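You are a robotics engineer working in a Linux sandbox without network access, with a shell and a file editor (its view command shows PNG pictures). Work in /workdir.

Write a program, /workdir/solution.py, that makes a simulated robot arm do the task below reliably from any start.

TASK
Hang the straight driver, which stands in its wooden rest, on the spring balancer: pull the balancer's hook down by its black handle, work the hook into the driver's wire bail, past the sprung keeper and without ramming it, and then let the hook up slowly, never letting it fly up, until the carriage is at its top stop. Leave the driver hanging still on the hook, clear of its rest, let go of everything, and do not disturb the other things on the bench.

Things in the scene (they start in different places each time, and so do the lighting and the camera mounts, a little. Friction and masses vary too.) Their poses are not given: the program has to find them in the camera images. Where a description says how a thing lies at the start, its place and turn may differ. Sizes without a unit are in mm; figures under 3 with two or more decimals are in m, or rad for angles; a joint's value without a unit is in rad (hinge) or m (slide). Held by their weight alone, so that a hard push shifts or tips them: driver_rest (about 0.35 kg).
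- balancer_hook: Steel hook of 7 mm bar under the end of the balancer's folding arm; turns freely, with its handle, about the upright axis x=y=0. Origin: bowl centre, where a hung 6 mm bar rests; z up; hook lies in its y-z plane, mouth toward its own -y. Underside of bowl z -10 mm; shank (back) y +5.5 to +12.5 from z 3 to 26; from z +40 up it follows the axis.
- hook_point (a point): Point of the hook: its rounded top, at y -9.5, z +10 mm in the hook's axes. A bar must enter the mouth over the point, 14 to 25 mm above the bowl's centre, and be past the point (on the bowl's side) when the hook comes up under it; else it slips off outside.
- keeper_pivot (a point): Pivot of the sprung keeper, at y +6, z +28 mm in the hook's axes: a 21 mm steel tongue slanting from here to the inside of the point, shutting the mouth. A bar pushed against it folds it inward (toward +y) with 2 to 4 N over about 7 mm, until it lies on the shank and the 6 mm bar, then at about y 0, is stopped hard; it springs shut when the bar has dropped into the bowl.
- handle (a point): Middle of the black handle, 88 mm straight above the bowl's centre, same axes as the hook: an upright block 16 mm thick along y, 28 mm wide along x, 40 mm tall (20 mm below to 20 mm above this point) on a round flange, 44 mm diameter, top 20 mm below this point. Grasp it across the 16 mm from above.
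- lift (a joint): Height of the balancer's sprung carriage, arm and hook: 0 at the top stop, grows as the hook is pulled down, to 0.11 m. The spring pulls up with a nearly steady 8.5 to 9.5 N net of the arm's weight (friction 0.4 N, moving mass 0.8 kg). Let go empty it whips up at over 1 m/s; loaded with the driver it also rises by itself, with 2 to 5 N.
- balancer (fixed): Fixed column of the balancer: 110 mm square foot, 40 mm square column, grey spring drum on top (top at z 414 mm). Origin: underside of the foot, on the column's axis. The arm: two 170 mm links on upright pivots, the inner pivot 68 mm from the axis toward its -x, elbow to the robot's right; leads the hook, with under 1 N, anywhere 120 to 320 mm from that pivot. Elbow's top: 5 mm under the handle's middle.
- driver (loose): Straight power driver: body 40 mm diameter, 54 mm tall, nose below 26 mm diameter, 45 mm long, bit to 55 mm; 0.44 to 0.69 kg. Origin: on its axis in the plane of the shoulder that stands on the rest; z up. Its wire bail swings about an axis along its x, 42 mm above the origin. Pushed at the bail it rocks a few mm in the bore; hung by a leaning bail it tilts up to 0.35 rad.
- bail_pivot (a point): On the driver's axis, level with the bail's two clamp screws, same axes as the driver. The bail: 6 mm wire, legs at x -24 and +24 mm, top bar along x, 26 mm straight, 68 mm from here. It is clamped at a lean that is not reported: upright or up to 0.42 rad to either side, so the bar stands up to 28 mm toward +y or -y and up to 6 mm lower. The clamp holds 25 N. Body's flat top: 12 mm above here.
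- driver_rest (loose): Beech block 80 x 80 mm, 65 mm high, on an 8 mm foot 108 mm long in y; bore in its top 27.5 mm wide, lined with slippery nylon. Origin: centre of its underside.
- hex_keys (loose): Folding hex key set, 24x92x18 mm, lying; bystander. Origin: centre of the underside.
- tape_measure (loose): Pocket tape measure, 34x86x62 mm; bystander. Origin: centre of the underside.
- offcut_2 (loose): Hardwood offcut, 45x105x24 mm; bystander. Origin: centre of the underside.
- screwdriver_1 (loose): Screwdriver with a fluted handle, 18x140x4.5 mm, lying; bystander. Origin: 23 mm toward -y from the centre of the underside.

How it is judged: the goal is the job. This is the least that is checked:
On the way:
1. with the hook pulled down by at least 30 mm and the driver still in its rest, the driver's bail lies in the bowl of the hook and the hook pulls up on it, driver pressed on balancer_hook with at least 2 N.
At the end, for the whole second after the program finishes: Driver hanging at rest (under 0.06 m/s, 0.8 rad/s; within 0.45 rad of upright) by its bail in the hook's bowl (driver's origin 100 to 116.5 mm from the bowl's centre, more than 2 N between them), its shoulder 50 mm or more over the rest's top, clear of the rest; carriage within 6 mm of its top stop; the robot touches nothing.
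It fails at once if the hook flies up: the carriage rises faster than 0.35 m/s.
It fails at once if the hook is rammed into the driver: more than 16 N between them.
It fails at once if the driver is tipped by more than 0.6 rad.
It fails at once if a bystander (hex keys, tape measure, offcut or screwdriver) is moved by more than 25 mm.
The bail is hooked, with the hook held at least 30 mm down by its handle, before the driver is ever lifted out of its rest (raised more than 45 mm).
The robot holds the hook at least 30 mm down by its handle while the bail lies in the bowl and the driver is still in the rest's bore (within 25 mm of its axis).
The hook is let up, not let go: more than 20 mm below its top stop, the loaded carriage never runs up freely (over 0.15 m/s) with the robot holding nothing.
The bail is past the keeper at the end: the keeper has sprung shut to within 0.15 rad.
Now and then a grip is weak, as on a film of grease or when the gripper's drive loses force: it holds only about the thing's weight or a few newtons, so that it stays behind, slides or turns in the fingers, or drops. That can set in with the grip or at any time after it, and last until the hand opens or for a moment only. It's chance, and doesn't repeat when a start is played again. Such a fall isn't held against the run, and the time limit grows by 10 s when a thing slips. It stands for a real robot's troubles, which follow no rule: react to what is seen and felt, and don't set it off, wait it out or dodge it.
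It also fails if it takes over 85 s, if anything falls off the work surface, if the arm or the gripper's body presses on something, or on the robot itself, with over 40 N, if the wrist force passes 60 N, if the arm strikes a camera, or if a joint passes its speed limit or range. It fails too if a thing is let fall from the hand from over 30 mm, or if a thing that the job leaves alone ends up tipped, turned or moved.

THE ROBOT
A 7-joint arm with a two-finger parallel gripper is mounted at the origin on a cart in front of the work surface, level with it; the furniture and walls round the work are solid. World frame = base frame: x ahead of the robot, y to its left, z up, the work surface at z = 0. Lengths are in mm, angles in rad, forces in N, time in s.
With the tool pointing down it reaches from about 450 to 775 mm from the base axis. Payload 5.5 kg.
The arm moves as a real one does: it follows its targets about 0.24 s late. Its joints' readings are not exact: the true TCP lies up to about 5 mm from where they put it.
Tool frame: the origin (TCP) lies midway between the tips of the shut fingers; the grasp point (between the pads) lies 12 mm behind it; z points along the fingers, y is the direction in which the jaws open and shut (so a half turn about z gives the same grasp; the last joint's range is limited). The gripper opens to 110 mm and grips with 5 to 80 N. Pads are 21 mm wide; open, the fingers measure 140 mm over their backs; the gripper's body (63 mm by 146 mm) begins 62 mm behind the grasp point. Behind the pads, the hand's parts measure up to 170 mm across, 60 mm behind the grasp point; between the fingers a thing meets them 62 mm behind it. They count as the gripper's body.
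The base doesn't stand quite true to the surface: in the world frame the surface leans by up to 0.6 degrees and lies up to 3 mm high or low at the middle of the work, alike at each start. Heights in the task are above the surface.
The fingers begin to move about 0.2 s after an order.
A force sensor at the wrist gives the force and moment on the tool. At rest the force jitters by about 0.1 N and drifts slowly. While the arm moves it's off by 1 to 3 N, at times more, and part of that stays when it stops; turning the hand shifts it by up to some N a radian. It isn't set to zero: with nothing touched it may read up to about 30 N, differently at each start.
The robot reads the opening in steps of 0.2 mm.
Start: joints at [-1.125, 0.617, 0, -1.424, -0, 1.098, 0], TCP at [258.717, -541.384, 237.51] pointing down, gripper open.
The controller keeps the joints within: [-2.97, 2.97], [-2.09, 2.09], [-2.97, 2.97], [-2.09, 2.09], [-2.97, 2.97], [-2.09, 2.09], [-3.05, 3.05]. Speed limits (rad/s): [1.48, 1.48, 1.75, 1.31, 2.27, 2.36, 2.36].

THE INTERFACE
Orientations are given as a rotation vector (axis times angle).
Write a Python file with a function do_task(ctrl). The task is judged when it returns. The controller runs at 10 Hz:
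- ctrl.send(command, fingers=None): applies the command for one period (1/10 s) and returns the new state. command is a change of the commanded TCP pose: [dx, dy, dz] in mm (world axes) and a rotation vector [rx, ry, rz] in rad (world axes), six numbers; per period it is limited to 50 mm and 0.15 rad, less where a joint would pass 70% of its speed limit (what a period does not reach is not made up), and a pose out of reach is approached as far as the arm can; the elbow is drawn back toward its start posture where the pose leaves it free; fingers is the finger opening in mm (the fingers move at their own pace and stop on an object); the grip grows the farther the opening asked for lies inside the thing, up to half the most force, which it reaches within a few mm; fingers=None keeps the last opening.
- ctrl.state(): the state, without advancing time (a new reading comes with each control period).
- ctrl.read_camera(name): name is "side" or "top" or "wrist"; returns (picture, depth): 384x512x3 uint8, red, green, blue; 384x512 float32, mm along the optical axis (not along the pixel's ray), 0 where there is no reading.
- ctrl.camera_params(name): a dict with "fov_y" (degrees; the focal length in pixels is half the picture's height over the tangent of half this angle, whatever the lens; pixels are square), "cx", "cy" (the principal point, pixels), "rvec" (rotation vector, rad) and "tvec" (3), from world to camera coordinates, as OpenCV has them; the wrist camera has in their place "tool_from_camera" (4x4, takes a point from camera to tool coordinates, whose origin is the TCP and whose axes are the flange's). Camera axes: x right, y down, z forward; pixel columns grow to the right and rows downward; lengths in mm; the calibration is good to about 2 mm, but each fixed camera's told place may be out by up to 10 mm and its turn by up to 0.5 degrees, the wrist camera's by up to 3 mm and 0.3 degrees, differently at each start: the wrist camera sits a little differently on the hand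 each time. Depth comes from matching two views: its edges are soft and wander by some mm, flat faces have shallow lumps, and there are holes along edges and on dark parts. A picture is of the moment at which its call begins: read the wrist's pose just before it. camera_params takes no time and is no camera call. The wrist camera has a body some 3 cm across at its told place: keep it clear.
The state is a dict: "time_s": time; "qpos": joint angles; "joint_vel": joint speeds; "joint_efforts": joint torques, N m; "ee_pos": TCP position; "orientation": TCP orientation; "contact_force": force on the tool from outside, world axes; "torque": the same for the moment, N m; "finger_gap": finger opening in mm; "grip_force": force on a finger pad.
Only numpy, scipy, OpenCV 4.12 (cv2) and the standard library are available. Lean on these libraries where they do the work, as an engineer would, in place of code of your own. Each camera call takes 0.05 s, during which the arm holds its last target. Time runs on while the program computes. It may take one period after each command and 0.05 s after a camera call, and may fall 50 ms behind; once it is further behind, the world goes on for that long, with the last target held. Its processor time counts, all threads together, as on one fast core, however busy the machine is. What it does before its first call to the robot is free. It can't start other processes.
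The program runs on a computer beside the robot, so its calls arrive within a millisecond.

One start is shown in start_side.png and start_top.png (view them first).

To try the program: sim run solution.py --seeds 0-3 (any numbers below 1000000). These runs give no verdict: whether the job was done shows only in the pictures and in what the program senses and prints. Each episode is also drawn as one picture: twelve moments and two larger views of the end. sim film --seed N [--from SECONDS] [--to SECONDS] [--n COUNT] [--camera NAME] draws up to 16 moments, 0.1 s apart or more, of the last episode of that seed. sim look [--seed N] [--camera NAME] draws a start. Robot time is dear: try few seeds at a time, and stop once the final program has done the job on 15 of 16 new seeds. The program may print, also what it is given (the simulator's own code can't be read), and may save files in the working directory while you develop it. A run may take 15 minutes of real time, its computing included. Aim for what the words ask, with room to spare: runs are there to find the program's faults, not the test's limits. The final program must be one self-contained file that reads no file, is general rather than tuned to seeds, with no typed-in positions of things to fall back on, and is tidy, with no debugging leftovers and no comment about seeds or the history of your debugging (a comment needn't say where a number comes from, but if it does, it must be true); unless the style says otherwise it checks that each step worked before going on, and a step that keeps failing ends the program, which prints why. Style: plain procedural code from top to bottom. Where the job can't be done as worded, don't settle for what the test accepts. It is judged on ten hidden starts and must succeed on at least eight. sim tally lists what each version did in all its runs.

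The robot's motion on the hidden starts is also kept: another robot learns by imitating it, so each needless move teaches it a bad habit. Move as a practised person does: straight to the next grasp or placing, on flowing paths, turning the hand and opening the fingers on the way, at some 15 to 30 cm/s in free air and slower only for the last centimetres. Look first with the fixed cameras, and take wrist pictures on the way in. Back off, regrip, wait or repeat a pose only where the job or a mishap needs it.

View /workdir/start_side.png

View /workdir/start_top.png

```bash
cd /workdir; ls -la; sim --help; sim run --help; sim film --help; sim look --help; nproc; python3 -V
```

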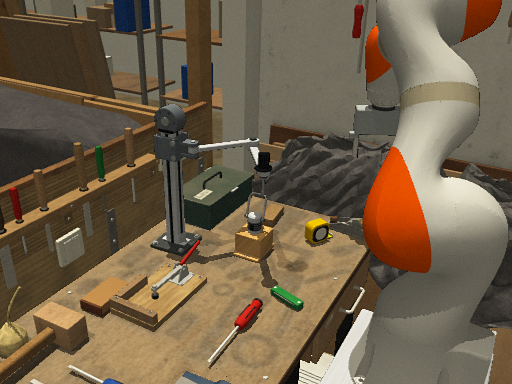

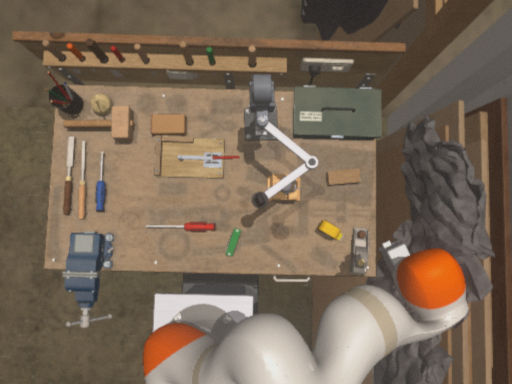

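```text
total 636
drwxr-xr-x  3 agent agent   4096 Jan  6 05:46 .
drwxr-xr-x 23 root  root    4096 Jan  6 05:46 ..
drwxr-xr-x  2 agent agent   4096 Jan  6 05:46 pics
-rw-r--r--  1 agent agent 343030 Jan  1  1970 start_side.png
-rw-r--r--  1 agent agent 293218 Jan  1  1970 start_top.png
usage: sim [-h] {run,look,film,tally} ...

positional arguments:
  {run,look,film,tally}

options:
  -h, --help            show this help message and exit
usage: sim run [-h] [--seeds SEEDS] [--film] program

positional arguments:
  program

options:
  -h, --help     show this help message and exit
  --seeds SEEDS
  --film
usage: sim film [-h] [--seed SEED] [--from START] [--to STOP] [--n N]
                [--camera CAMERA]

options:
  -h, --help       show this help message and exit
  --seed SEED
  --from START
  --to STOP
  --n N
  --camera CAMERA
usage: sim look [-h] [--seed SEED] [--camera CAMERA]

options:
  -h, --help       show this help message and exit
  --seed SEED
  --camera CAMERA
4
Python 3.13.15
```

```bash
cd /workdir; mkdir -p dev data; cat > dev/grab.py <<'E'
import numpy as np, pickle, time, os
def do_task(ctrl):
    d={}
    d['state']=ctrl.state()
    for n in ('side','top','wrist'):
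        d[n]=ctrl.read_camera(n); d[n+'_p']=ctrl.camera_params(n)
    print(d['state']); 
    for n in ('side','top','wrist'): print(d[n+'_p'])
    k=len(os.listdir('/workdir/data'))
    pickle.dump(d,open('/workdir/data/g_%d.pkl'%int(abs(d['side_p']['tvec'][0])*1000),'wb'))
    print('g_%d.pkl'%int(abs(d['side_p']['tvec'][0])*1000))
E
sim run dev/grab.py --seeds 0-5; ls data pics
```

```text
seed 0: ran (1.45 s)
  peaks (forces smoothed over 0.04 s; joint_speed as a share of its limit): {'wrist_N': 0.03, 'joint_speed': 0.0}
  printed:
    {'time_s': 0.0, 'qpos': array([-1.12500130e+00,  6.17299397e-01,  2.68188681e-06, -1.42439916e+00,
            5.92831397e-08,  1.09829616e+00,  2.38011437e-06]), 'joint_vel': array([-0.00254526, -0.00083596, -0.00219452,  0.00028586,  0.00111406,
            0.00391952,  0.00051558]), 'joint_efforts': array([ 1.64229335e-01, -5.97969250e+01, -3.88126355e-01,  2.49325504e+01,
           -6.27811507e-01, -6.03343603e-02,  4.21624986e-03]), 'ee_pos': array([ 258.71842521, -541.38503004,  237.51090801]), 'orientation': array([ 1.67470028e+00,  2.65640449e+00, -1.33589874e-03]), 'contact_force': array([  8.05349128,  15.46658783, -25.90575407]), 'torque': array([ 0.57410273, -0.51893444, -0.13403697]), 'grip_force': 0.0, 'finger_gap': 110.45400000000001}
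    {'fov_y': 40.87999957615315, 'cx': 243.63476591838702, 'cy': 198.5872366326937, 'rvec': array([ 0.61044826, -2.37895783,  1.47801223]), 'tvec': array([ 335.89349359,  339.95490388, 1059.68197544])}
    {'fov_y': 45.60988378938442, 'cx': 264.25950172097123, 'cy': 189.05962385271238, 'rvec': array([ 2.16551744, -2.16641097,  0.10823926]), 'tvec': array([-154.25036565,  523.73822085, 1458.46992208])}
    {'fov_y': 60.79833535512298, 'cx': 253.78986606637594, 'cy': 189.75714288796055, 'tool_from_camera': array([[-3.90198009e-05,  9.51257172e-01,  3.08398755e-01,
            -7.93900662e+01],
           [-9.99999982e-01,  1.97093457e-05, -1.87317412e-04,
            -9.34069060e+00],
           [-1.84265369e-04, -3.08398757e-01,  9.51257154e-01,
            -1.37614656e+02],
           [ 0.00000000e+00,  0.00000000e+00,  0.00000000e+00,
             1.00000000e+00]])}
    g_335893.pkl
seed 1: ran (1.45 s)
  peaks (forces smoothed over 0.04 s; joint_speed as a share of its limit): {'wrist_N': 0.03, 'joint_speed': 0.0}
  printed:
    {'time_s': 0.0, 'qpos': array([-1.12499965e+00,  6.17300905e-01,  3.87191548e-07, -1.42440079e+00,
            5.24096269e-07,  1.09830051e+00, -8.72193823e-07]), 'joint_vel': array([-0.00216785,  0.00012253,  0.00272958,  0.00251862,  0.00143804,
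            0.00196045,  0.001255  ]), 'joint_efforts': array([ 1.64832272e-01, -5.97924386e+01, -3.85969570e-01,  2.49378910e+01,
           -6.23815062e-01, -5.86112613e-02,  4.14600461e-03]), 'ee_pos': array([ 258.71732203, -541.38314095,  237.50941666]), 'orientation': array([ 1.67470019e+00,  2.65641263e+00, -1.33084108e-03]), 'contact_force': array([  2.29985428, -14.75346392,  -6.68038415]), 'torque': array([-0.18269392, -0.04042583,  0.00302228]), 'grip_force': 0.0, 'finger_gap': 110.45400000000001}
    {'fov_y': 40.87999957615315, 'cx': 243.63476591838702, 'cy': 198.5872366326937, 'rvec': array([ 0.59996959, -2.40991005,  1.46979643]), 'tvec': array([ 333.22563556,  342.78748846, 1078.99053255])}
    {'fov_y': 45.60988378938442, 'cx': 264.25950172097123, 'cy': 189.05962385271238, 'rvec': array([ 2.15839189, -2.20032926,  0.08419874]), 'tvec': array([-157.84721027,  485.45058703, 1463.14459947])}
    {'fov_y': 60.79833535512298, 'cx': 253.78986606637594, 'cy': 189.75714288796055, 'tool_from_camera': array([[-3.90198009e-05,  9.51257172e-01,  3.08398755e-01,
            -7.93900199e+01],
           [-9.99999982e-01,  1.97093457e-05, -1.87317412e-04,
            -9.34102900e+00],
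           [-1.84265369e-04, -3.08398757e-01,  9.51257154e-01,
            -1.37614473e+02],
           [ 0.00000000e+00,  0.00000000e+00,  0.00000000e+00,
             1.00000000e+00]])}
    g_333225.pkl
seed 2: ran (1.45 s)
  peaks (forces smoothed over 0.04 s; joint_speed as a share of its limit): {'wrist_N': 0.03, 'joint_speed': 0.0}
  printed:
    {'time_s': 0.0, 'qpos': array([-1.12499744e+00,  6.17300962e-01,  1.44546412e-06, -1.42439931e+00,
           -1.26608969e-06,  1.09830183e+00,  2.24385334e-07]), 'joint_vel': array([ 0.00164454,  0.00115229,  0.00148967, -0.00159571,  0.00111943,
            0.00064354,  0.0004572 ]), 'joint_efforts': array([ 1.64148399e-01, -5.97965566e+01, -3.92674877e-01,  2.49325015e+01,
           -6.26582404e-01, -6.00298735e-02, -6.36521093e-04]), 'ee_pos': array([ 258.71878147, -541.38278606,  237.50991207]), 'orientation': array([ 1.67469671e+00,  2.65641533e+00, -1.33223176e-03]), 'contact_force': array([ -0.602248  ,  -5.61482321, -22.2339371 ]), 'torque': array([-0.07003296,  0.3210189 , -0.08103688]), 'grip_force': 0.0, 'finger_gap': 110.45400000000001}
    {'fov_y': 40.87999957615315, 'cx': 243.63476591838702, 'cy': 198.5872366326937, 'rvec': array([ 0.60791216, -2.3781864 ,  1.45456668]), 'tvec': array([ 374.65639196,  347.07453159, 1058.16167448])}
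    {'fov_y': 45.60988378938442, 'cx': 264.25950172097123, 'cy': 189.05962385271238, 'rvec': array([ 2.13008407, -2.19637874,  0.09903076]), 'tvec': array([-149.37530885,  514.05832695, 1487.23852472])}
    {'fov_y': 60.79833535512298, 'cx': 253.78986606637594, 'cy': 189.75714288796055, 'tool_from_camera': array([[-3.90198009e-05,  9.51257172e-01,  3.08398755e-01,
            -7.93903800e+01],
           [-9.99999982e-01,  1.97093457e-05, -1.87317412e-04,
            -9.34155425e+00],
           [-1.84265369e-04, -3.08398757e-01,  9.51257154e-01,
            -1.37614301e+02],
           [ 0.00000000e+00,  0.00000000e+00,  0.00000000e+00,
             1.00000000e+00]])}
    g_374656.pkl
seed 3: ran (1.45 s)
  peaks (forces smoothed over 0.04 s; joint_speed as a share of its limit): {'wrist_N': 0.03, 'joint_speed': 0.0}
  printed:
    {'time_s': 0.0, 'qpos': array([-1.12499903e+00,  6.17300666e-01, -1.97979354e-07, -1.42439950e+00,
            2.73866750e-06,  1.09829964e+00,  7.43235532e-07]), 'joint_vel': array([ 0.00029733,  0.00166167, -0.00056636, -0.00099479, -0.00013098,
           -0.001569  ,  0.00012063]), 'joint_efforts': array([ 1.68703283e-01, -5.97946407e+01, -3.90332568e-01,  2.49284043e+01,
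           -6.26699043e-01, -5.74258436e-02,  5.08233934e-03]), 'ee_pos': array([ 258.71824447, -541.38367371,  237.51002397]), 'orientation': array([ 1.67470193e+00,  2.65640809e+00, -1.33068080e-03]), 'contact_force': array([ 7.30296479, -0.00912496,  0.72153693]), 'torque': array([ 0.00230721, -0.09717499, -0.06486404]), 'grip_force': 0.0, 'finger_gap': 110.45400000000001}
    {'fov_y': 40.87999957615315, 'cx': 243.63476591838702, 'cy': 198.5872366326937, 'rvec': array([ 0.68930409, -2.3775644 ,  1.47612638]), 'tvec': array([ 335.16910054,  360.21344596, 1066.71149101])}
    {'fov_y': 45.60988378938442, 'cx': 264.25950172097123, 'cy': 189.05962385271238, 'rvec': array([ 2.15981762, -2.18732668,  0.08762867]), 'tvec': array([-164.03613035,  502.48158702, 1487.07736127])}
    {'fov_y': 60.79833535512298, 'cx': 253.78986606637594, 'cy': 189.75714288796055, 'tool_from_camera': array([[-3.90198009e-05,  9.51257172e-01,  3.08398755e-01,
            -7.93900859e+01],
           [-9.99999982e-01,  1.97093457e-05, -1.87317412e-04,
            -9.34094687e+00],
           [-1.84265369e-04, -3.08398757e-01,  9.51257154e-01,
            -1.37614532e+02],
           [ 0.00000000e+00,  0.00000000e+00,  0.00000000e+00,
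             1.00000000e+00]])}
    g_335169.pkl
seed 4: ran (1.45 s)
  peaks (forces smoothed over 0.04 s; joint_speed as a share of its limit): {'wrist_N': 0.03, 'joint_speed': 0.0}
  printed:
    {'time_s': 0.0, 'qpos': array([-1.12499926e+00,  6.17300975e-01,  9.80823384e-07, -1.42439818e+00,
            8.67331782e-07,  1.09829953e+00, -2.82743583e-06]), 'joint_vel': array([-0.00071055, -0.00091319, -0.00124191,  0.00089456,  0.00085888,
           -0.00051562,  0.00011393]), 'joint_efforts': array([ 1.65758428e-01, -5.98001875e+01, -3.91972051e-01,  2.49333242e+01,
           -6.28739970e-01, -5.41235948e-02, -1.72335541e-03]), 'ee_pos': array([ 258.71855085, -541.38420051,  237.5103095 ]), 'orientation': array([ 1.67469486e+00,  2.65641205e+00, -1.33293137e-03]), 'contact_force': array([-18.19838765,  -1.54048792,  -5.49415602]), 'torque': array([-0.00174262,  0.59900975, -0.10775442]), 'grip_force': 0.0, 'finger_gap': 110.45400000000001}
    {'fov_y': 40.87999957615315, 'cx': 243.63476591838702, 'cy': 198.5872366326937, 'rvec': array([ 0.67028089, -2.37882421,  1.48817602]), 'tvec': array([ 334.21016835,  372.57692896, 1070.17874623])}
    {'fov_y': 45.60988378938442, 'cx': 264.25950172097123, 'cy': 189.05962385271238, 'rvec': array([ 2.12848198, -2.2053755 ,  0.116063  ]), 'tvec': array([-157.53844972,  528.91749925, 1443.70901469])}
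    {'fov_y': 60.79833535512298, 'cx': 253.78986606637594, 'cy': 189.75714288796055, 'tool_from_camera': array([[-3.90198009e-05,  9.51257172e-01,  3.08398755e-01,
            -7.93899187e+01],
           [-9.99999982e-01,  1.97093457e-05, -1.87317412e-04,
            -9.34099767e+00],
           [-1.84265369e-04, -3.08398757e-01,  9.51257154e-01,
            -1.37614462e+02],
           [ 0.00000000e+00,  0.00000000e+00,  0.00000000e+00,
             1.00000000e+00]])}
    g_334210.pkl
seed 5: ran (1.45 s)
  peaks (forces smoothed over 0.04 s; joint_speed as a share of its limit): {'wrist_N': 0.03, 'joint_speed': 0.0}
  printed:
    {'time_s': 0.0, 'qpos': array([-1.12499891e+00,  6.17299230e-01,  5.52976609e-07, -1.42440201e+00,
            1.17990698e-06,  1.09829746e+00, -3.32579921e-06]), 'joint_vel': array([-0.00123024, -0.00205488,  0.0007278 ,  0.00024563,  0.00100666,
           -0.00325377, -0.00138246]), 'joint_efforts': array([ 1.67629702e-01, -5.98012771e+01, -3.87860177e-01,  2.49263392e+01,
           -6.29549555e-01, -6.11440683e-02,  6.04708942e-03]), 'ee_pos': array([ 258.71817531, -541.38329341,  237.50999082]), 'orientation': array([ 1.67469438e+00,  2.65641235e+00, -1.33287728e-03]), 'contact_force': array([  3.53417542, -18.18994947,  -3.55853061]), 'torque': array([-0.98670328, -0.28331019,  0.48907813]), 'grip_force': 0.0, 'finger_gap': 110.45400000000001}
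    {'fov_y': 40.87999957615315, 'cx': 243.63476591838702, 'cy': 198.5872366326937, 'rvec': array([ 0.59790044, -2.39864428,  1.45196239]), 'tvec': array([ 357.45962894,  332.10676136, 1056.48249026])}
    {'fov_y': 45.60988378938442, 'cx': 264.25950172097123, 'cy': 189.05962385271238, 'rvec': array([ 2.13739078, -2.18650916,  0.11921613]), 'tvec': array([-159.1520843 ,  516.02469793, 1474.71170066])}
    {'fov_y': 60.79833535512298, 'cx': 253.78986606637594, 'cy': 189.75714288796055, 'tool_from_camera': array([[-3.90198009e-05,  9.51257172e-01,  3.08398755e-01,
            -7.93904027e+01],
           [-9.99999982e-01,  1.97093457e-05, -1.87317412e-04,
            -9.34134137e+00],
           [-1.84265369e-04, -3.08398757e-01,  9.51257154e-01,
            -1.37614416e+02],
           [ 0.00000000e+00,  0.00000000e+00,  0.00000000e+00,
             1.00000000e+00]])}
    g_357459.pkl
6 run
data:
g_333225.pkl
g_334210.pkl
g_335169.pkl
g_335893.pkl
g_357459.pkl
g_374656.pkl

pics:
```

```bash
cd /workdir; cat > dev/v.py <<'E'
import numpy as np, cv2, pickle, glob
from scipy.spatial.transform import Rotation as R
def cloud(dep,p,T=None):
    f=192/np.tan(np.radians(p['fov_y'])/2)
    v,u=np.mgrid[:384,:512]
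    P=np.stack([(u-p['cx'])/f*dep,(v-p['cy'])/f*dep,dep],-1)
    if T is None:
        Rm=R.from_rotvec(p['rvec']).as_matrix()
        return (P-p['tvec'])@Rm
    return P@T[:3,:3].T+T[:3,3]
names=['335893','333225','374656','335169','334210','357459']
if __name__=='__main__':
    rows=[];rows2=[]
    for n in names:
        d=pickle.load(open(f'data/g_{n}.pkl','rb'))
        for c in('side','top'):
            p=d[c+'_p'];print(c,-R.from_rotvec(p['rvec']).as_matrix().T@p['tvec'])
        im,dep=d['top'];W=cloud(dep,d['top_p'])
        z=np.clip(W[...,2]/420*255,0,255).astype(np.uint8);zc=cv2.applyColorMap(z,cv2.COLORMAP_TURBO);zc[dep==0]=0
        a=cv2.resize(im[60:270,160:370,::-1],None,fx=2.3,fy=2.3,interpolation=cv2.INTER_CUBIC)
        b=cv2.resize(zc[60:270,160:370],None,fx=2.3,fy=2.3,interpolation=cv2.INTER_NEAREST)
        im,dep=d['side'];W=cloud(dep,d['side_p'])
        z=np.clip(W[...,2]/420*255,0,255).astype(np.uint8);zc=cv2.applyColorMap(z,cv2.COLORMAP_TURBO);zc[dep==0]=0
        c=cv2.resize(im[90:300,130:340,::-1],None,fx=2.3,fy=2.3,interpolation=cv2.INTER_CUBIC)
        e=cv2.resize(zc[90:300,130:340],None,fx=2.3,fy=2.3,interpolation=cv2.INTER_NEAREST)
        rows.append(np.hstack([a,b,c,e]))
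    cv2.imwrite('pics/a.png',np.vstack(rows[:3]));cv2.imwrite('pics/b.png',np.vstack(rows[3:]))
E
python3 dev/v.py
```

View /workdir/pics/a.png

View /workdir/pics/b.png

```text
side [-103.61696319  859.79457756  775.4588797 ]
top [ 369.37356501 -160.67546546 1504.31910749]
side [-85.78415787 864.2346256  799.06366826]
top [ 364.157624   -169.81208058 1496.63730255]
side [-79.6233393  861.67045846 794.80715693]
top [ 354.13198932 -179.44099449 1529.98001276]
side [-103.99312972  861.01437136  792.34155447]
top [ 368.88178252 -179.58381632 1523.96540617]
side [-96.9477061  864.12376022 799.80236485]
top [ 367.13763053 -172.15644047 1491.45563913]
side [-77.09920832 853.71717108 787.05161417]
top [ 342.9970197  -172.87609495 1522.77784826]
```

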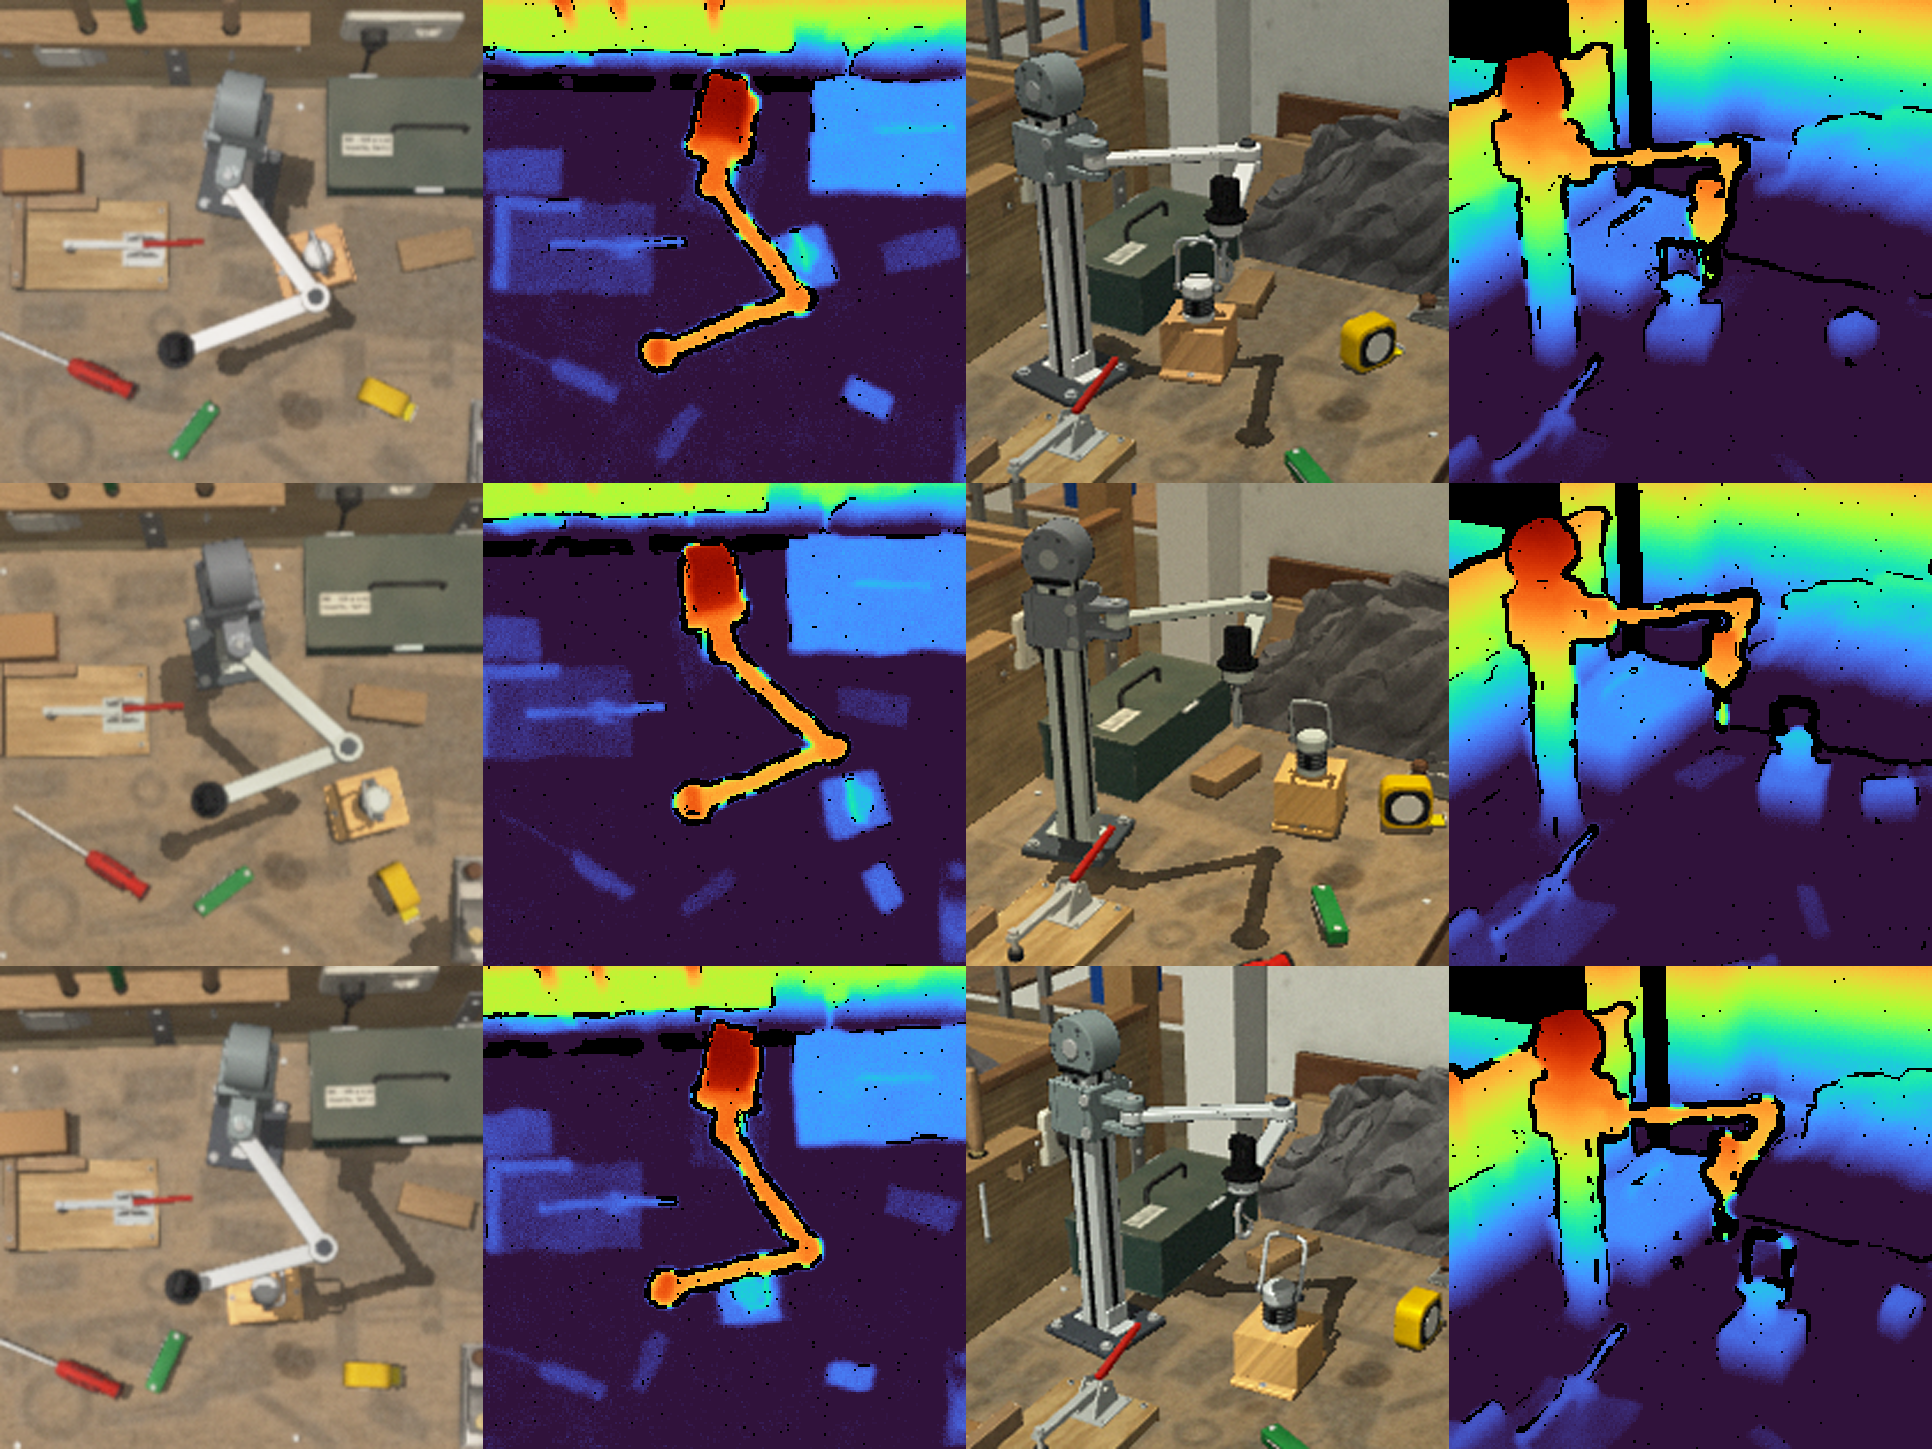

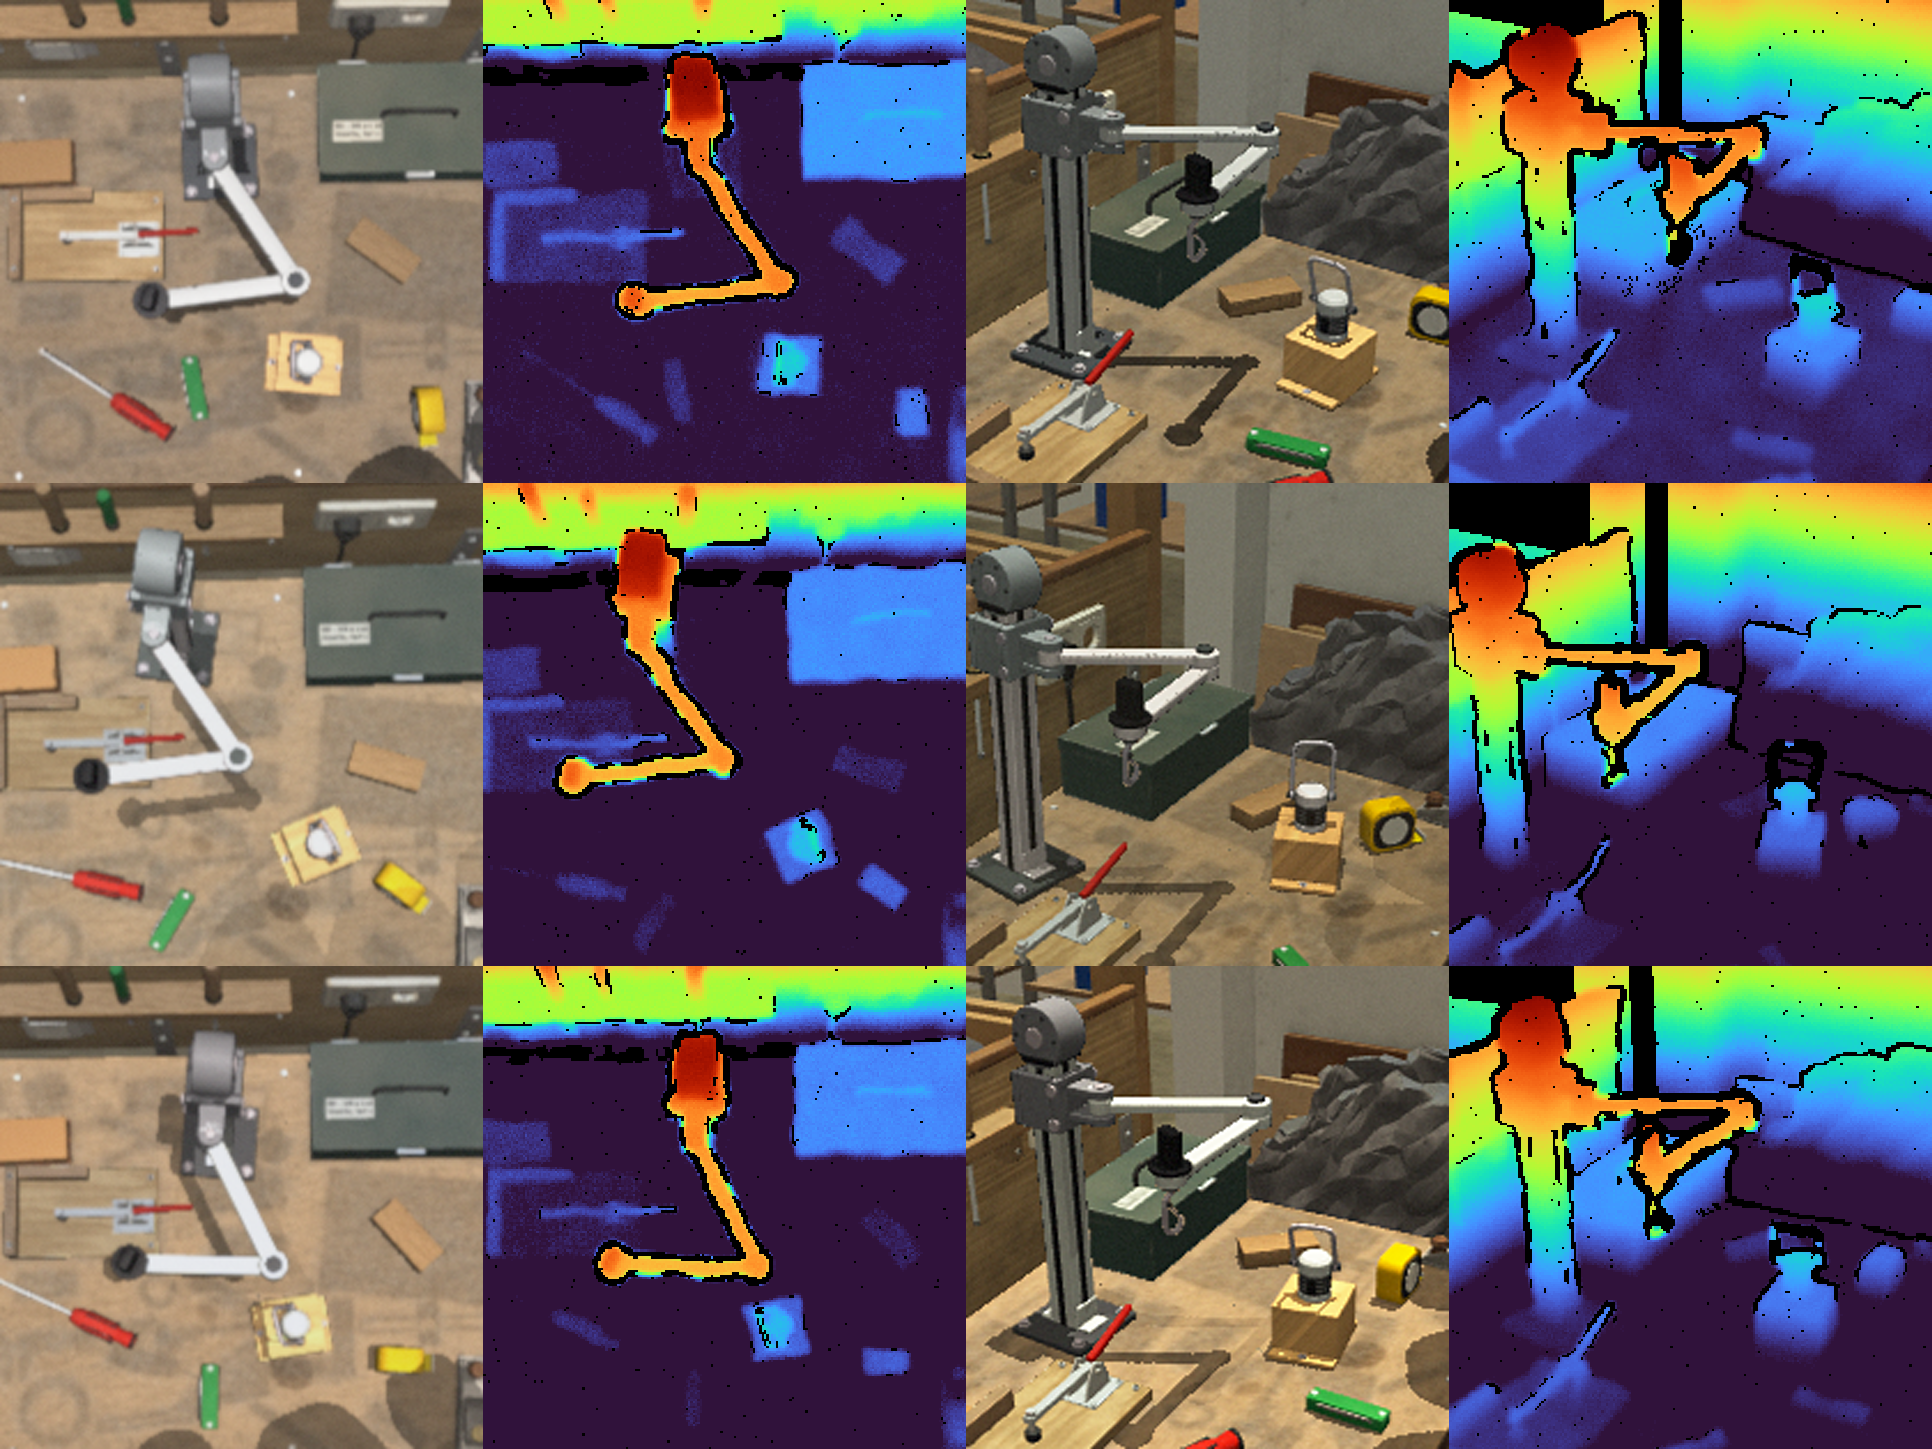

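```bash
cd /workdir; cat > dev/v2.py <<'E'
import sys; sys.path.insert(0,'dev')
from v import *
from scipy import ndimage as ni
rows=[]
for n in names:
    d=pickle.load(open(f'data/g_{n}.pkl','rb'))
    im,dep=d['top'];W=cloud(dep,d['top_p'])
    m=(dep>0)&(W[...,0]>420)&(W[...,0]<800)&(abs(W[...,1])<350)
    tb=m&(abs(W[...,2])<15); A=np.c_[W[tb][:,:2]-[600,0],np.ones(tb.sum())]; c=np.linalg.lstsq(A,W[tb][:,2],rcond=None)[0]
    for _ in range(3):
        k=abs(A@c-W[tb][:,2])<3; c=np.linalg.lstsq(A[k],W[tb][k,2],rcond=None)[0]
    dark=m&(im.max(-1)<70)&(W[...,2]>290)&(W[...,0]<680)
    l,k=ni.label(dark); s=np.bincount(l.ravel())[1:]; P=W[l==1+s.argmax()]
    h=np.median(P,0); print(n,'plane',c.round(4),'handle',h.round(),np.percentile(P[:,2],[10,50,90,100]).round(), 'drum',np.median(W[(dep>0)&(W[...,2]>395)&(W[...,2]<430)&(W[...,0]>600)&(W[...,0]<950)&(abs(W[...,1])<300)],0).round())
    q=m&(W[...,2]>105)&(W[...,2]<140)&(W[...,0]<680)&(W[...,1]<-60)
    l,k=ni.label(q); s=np.bincount(l.ravel())[1:]; P=W[l==1+s.argmax()];dr=np.median(P,0)
    r=np.linalg.norm(W[...,:2]-dr[:2],axis=-1)
    print('   driver',dr.round(),'rest top',np.median(W[m&(r>28)&(r<36)&(W[...,2]<100)][:,2]))
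    im,dep=d['side'];p=d['side_p'];f=192/np.tan(np.radians(p['fov_y'])/2)
    t=[]
    for X in (h-[0,0,55],dr+[0,0,-5]):
        X=R.from_rotvec(p['rvec']).apply(X)+p['tvec'];u=int(X[0]/X[2]*f+p['cx']);v=int(X[1]/X[2]*f+p['cy'])
        t.append(cv2.resize(im[v-45:v+45,u-25:u+25,::-1],None,fx=6,fy=6,interpolation=cv2.INTER_NEAREST))
    rows.append(np.vstack(t))
cv2.imwrite('pics/a.png',np.hstack(rows))
E
python3 dev/v2.py; sim look --seed 3 --camera wrist; ls pics
```

View /workdir/pics/a.png

```text
335893 plane [-0.0087  0.0052 -0.8719] handle [433. -84. 321.] [300. 321. 341. 345.] drum [ 694. -155.  406.]
   driver [ 573. -255.  119.] rest top 69.86205689315989
333225 plane [-0.0056  0.0104 -4.5706] handle [ 437. -134.  316.] [296. 316. 335. 339.] drum [ 675. -157.  403.]
   driver [ 447. -339.  118.] rest top 55.016046956761265
374656 plane [-0.0027  0.0086 -1.7683] handle [ 453. -102.  322.] [300. 322. 341. 345.] drum [ 699. -182.  407.]
   driver [ 461. -202.  116.] rest top 66.9803568150453
335169 plane [-3.1000e-03  1.6000e-03 -2.9227e+00] handle [472. -74. 330.] [317. 330. 337. 340.] drum [ 700. -142.  407.]
   driver [ 427. -253.  115.] rest top 10.361548799323208
334210 plane [-3.5000e-03  6.8000e-03 -8.5578e+00] handle [504.  -8. 314.] [294. 314. 331. 335.] drum [729. -95. 399.]
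   driver [ 431. -283.  113.] rest top 54.765961263928034
357459 plane [ 6.800e-03  2.500e-03 -8.851e+00] handle [487. -43. 314.] [298. 314. 326. 334.] drum [ 699. -145.  399.]
   driver [ 430. -218.  118.] rest top 1.9709689557592698
picture: /workdir/pics/look_1.png
a.png
b.png
look_1.png
```

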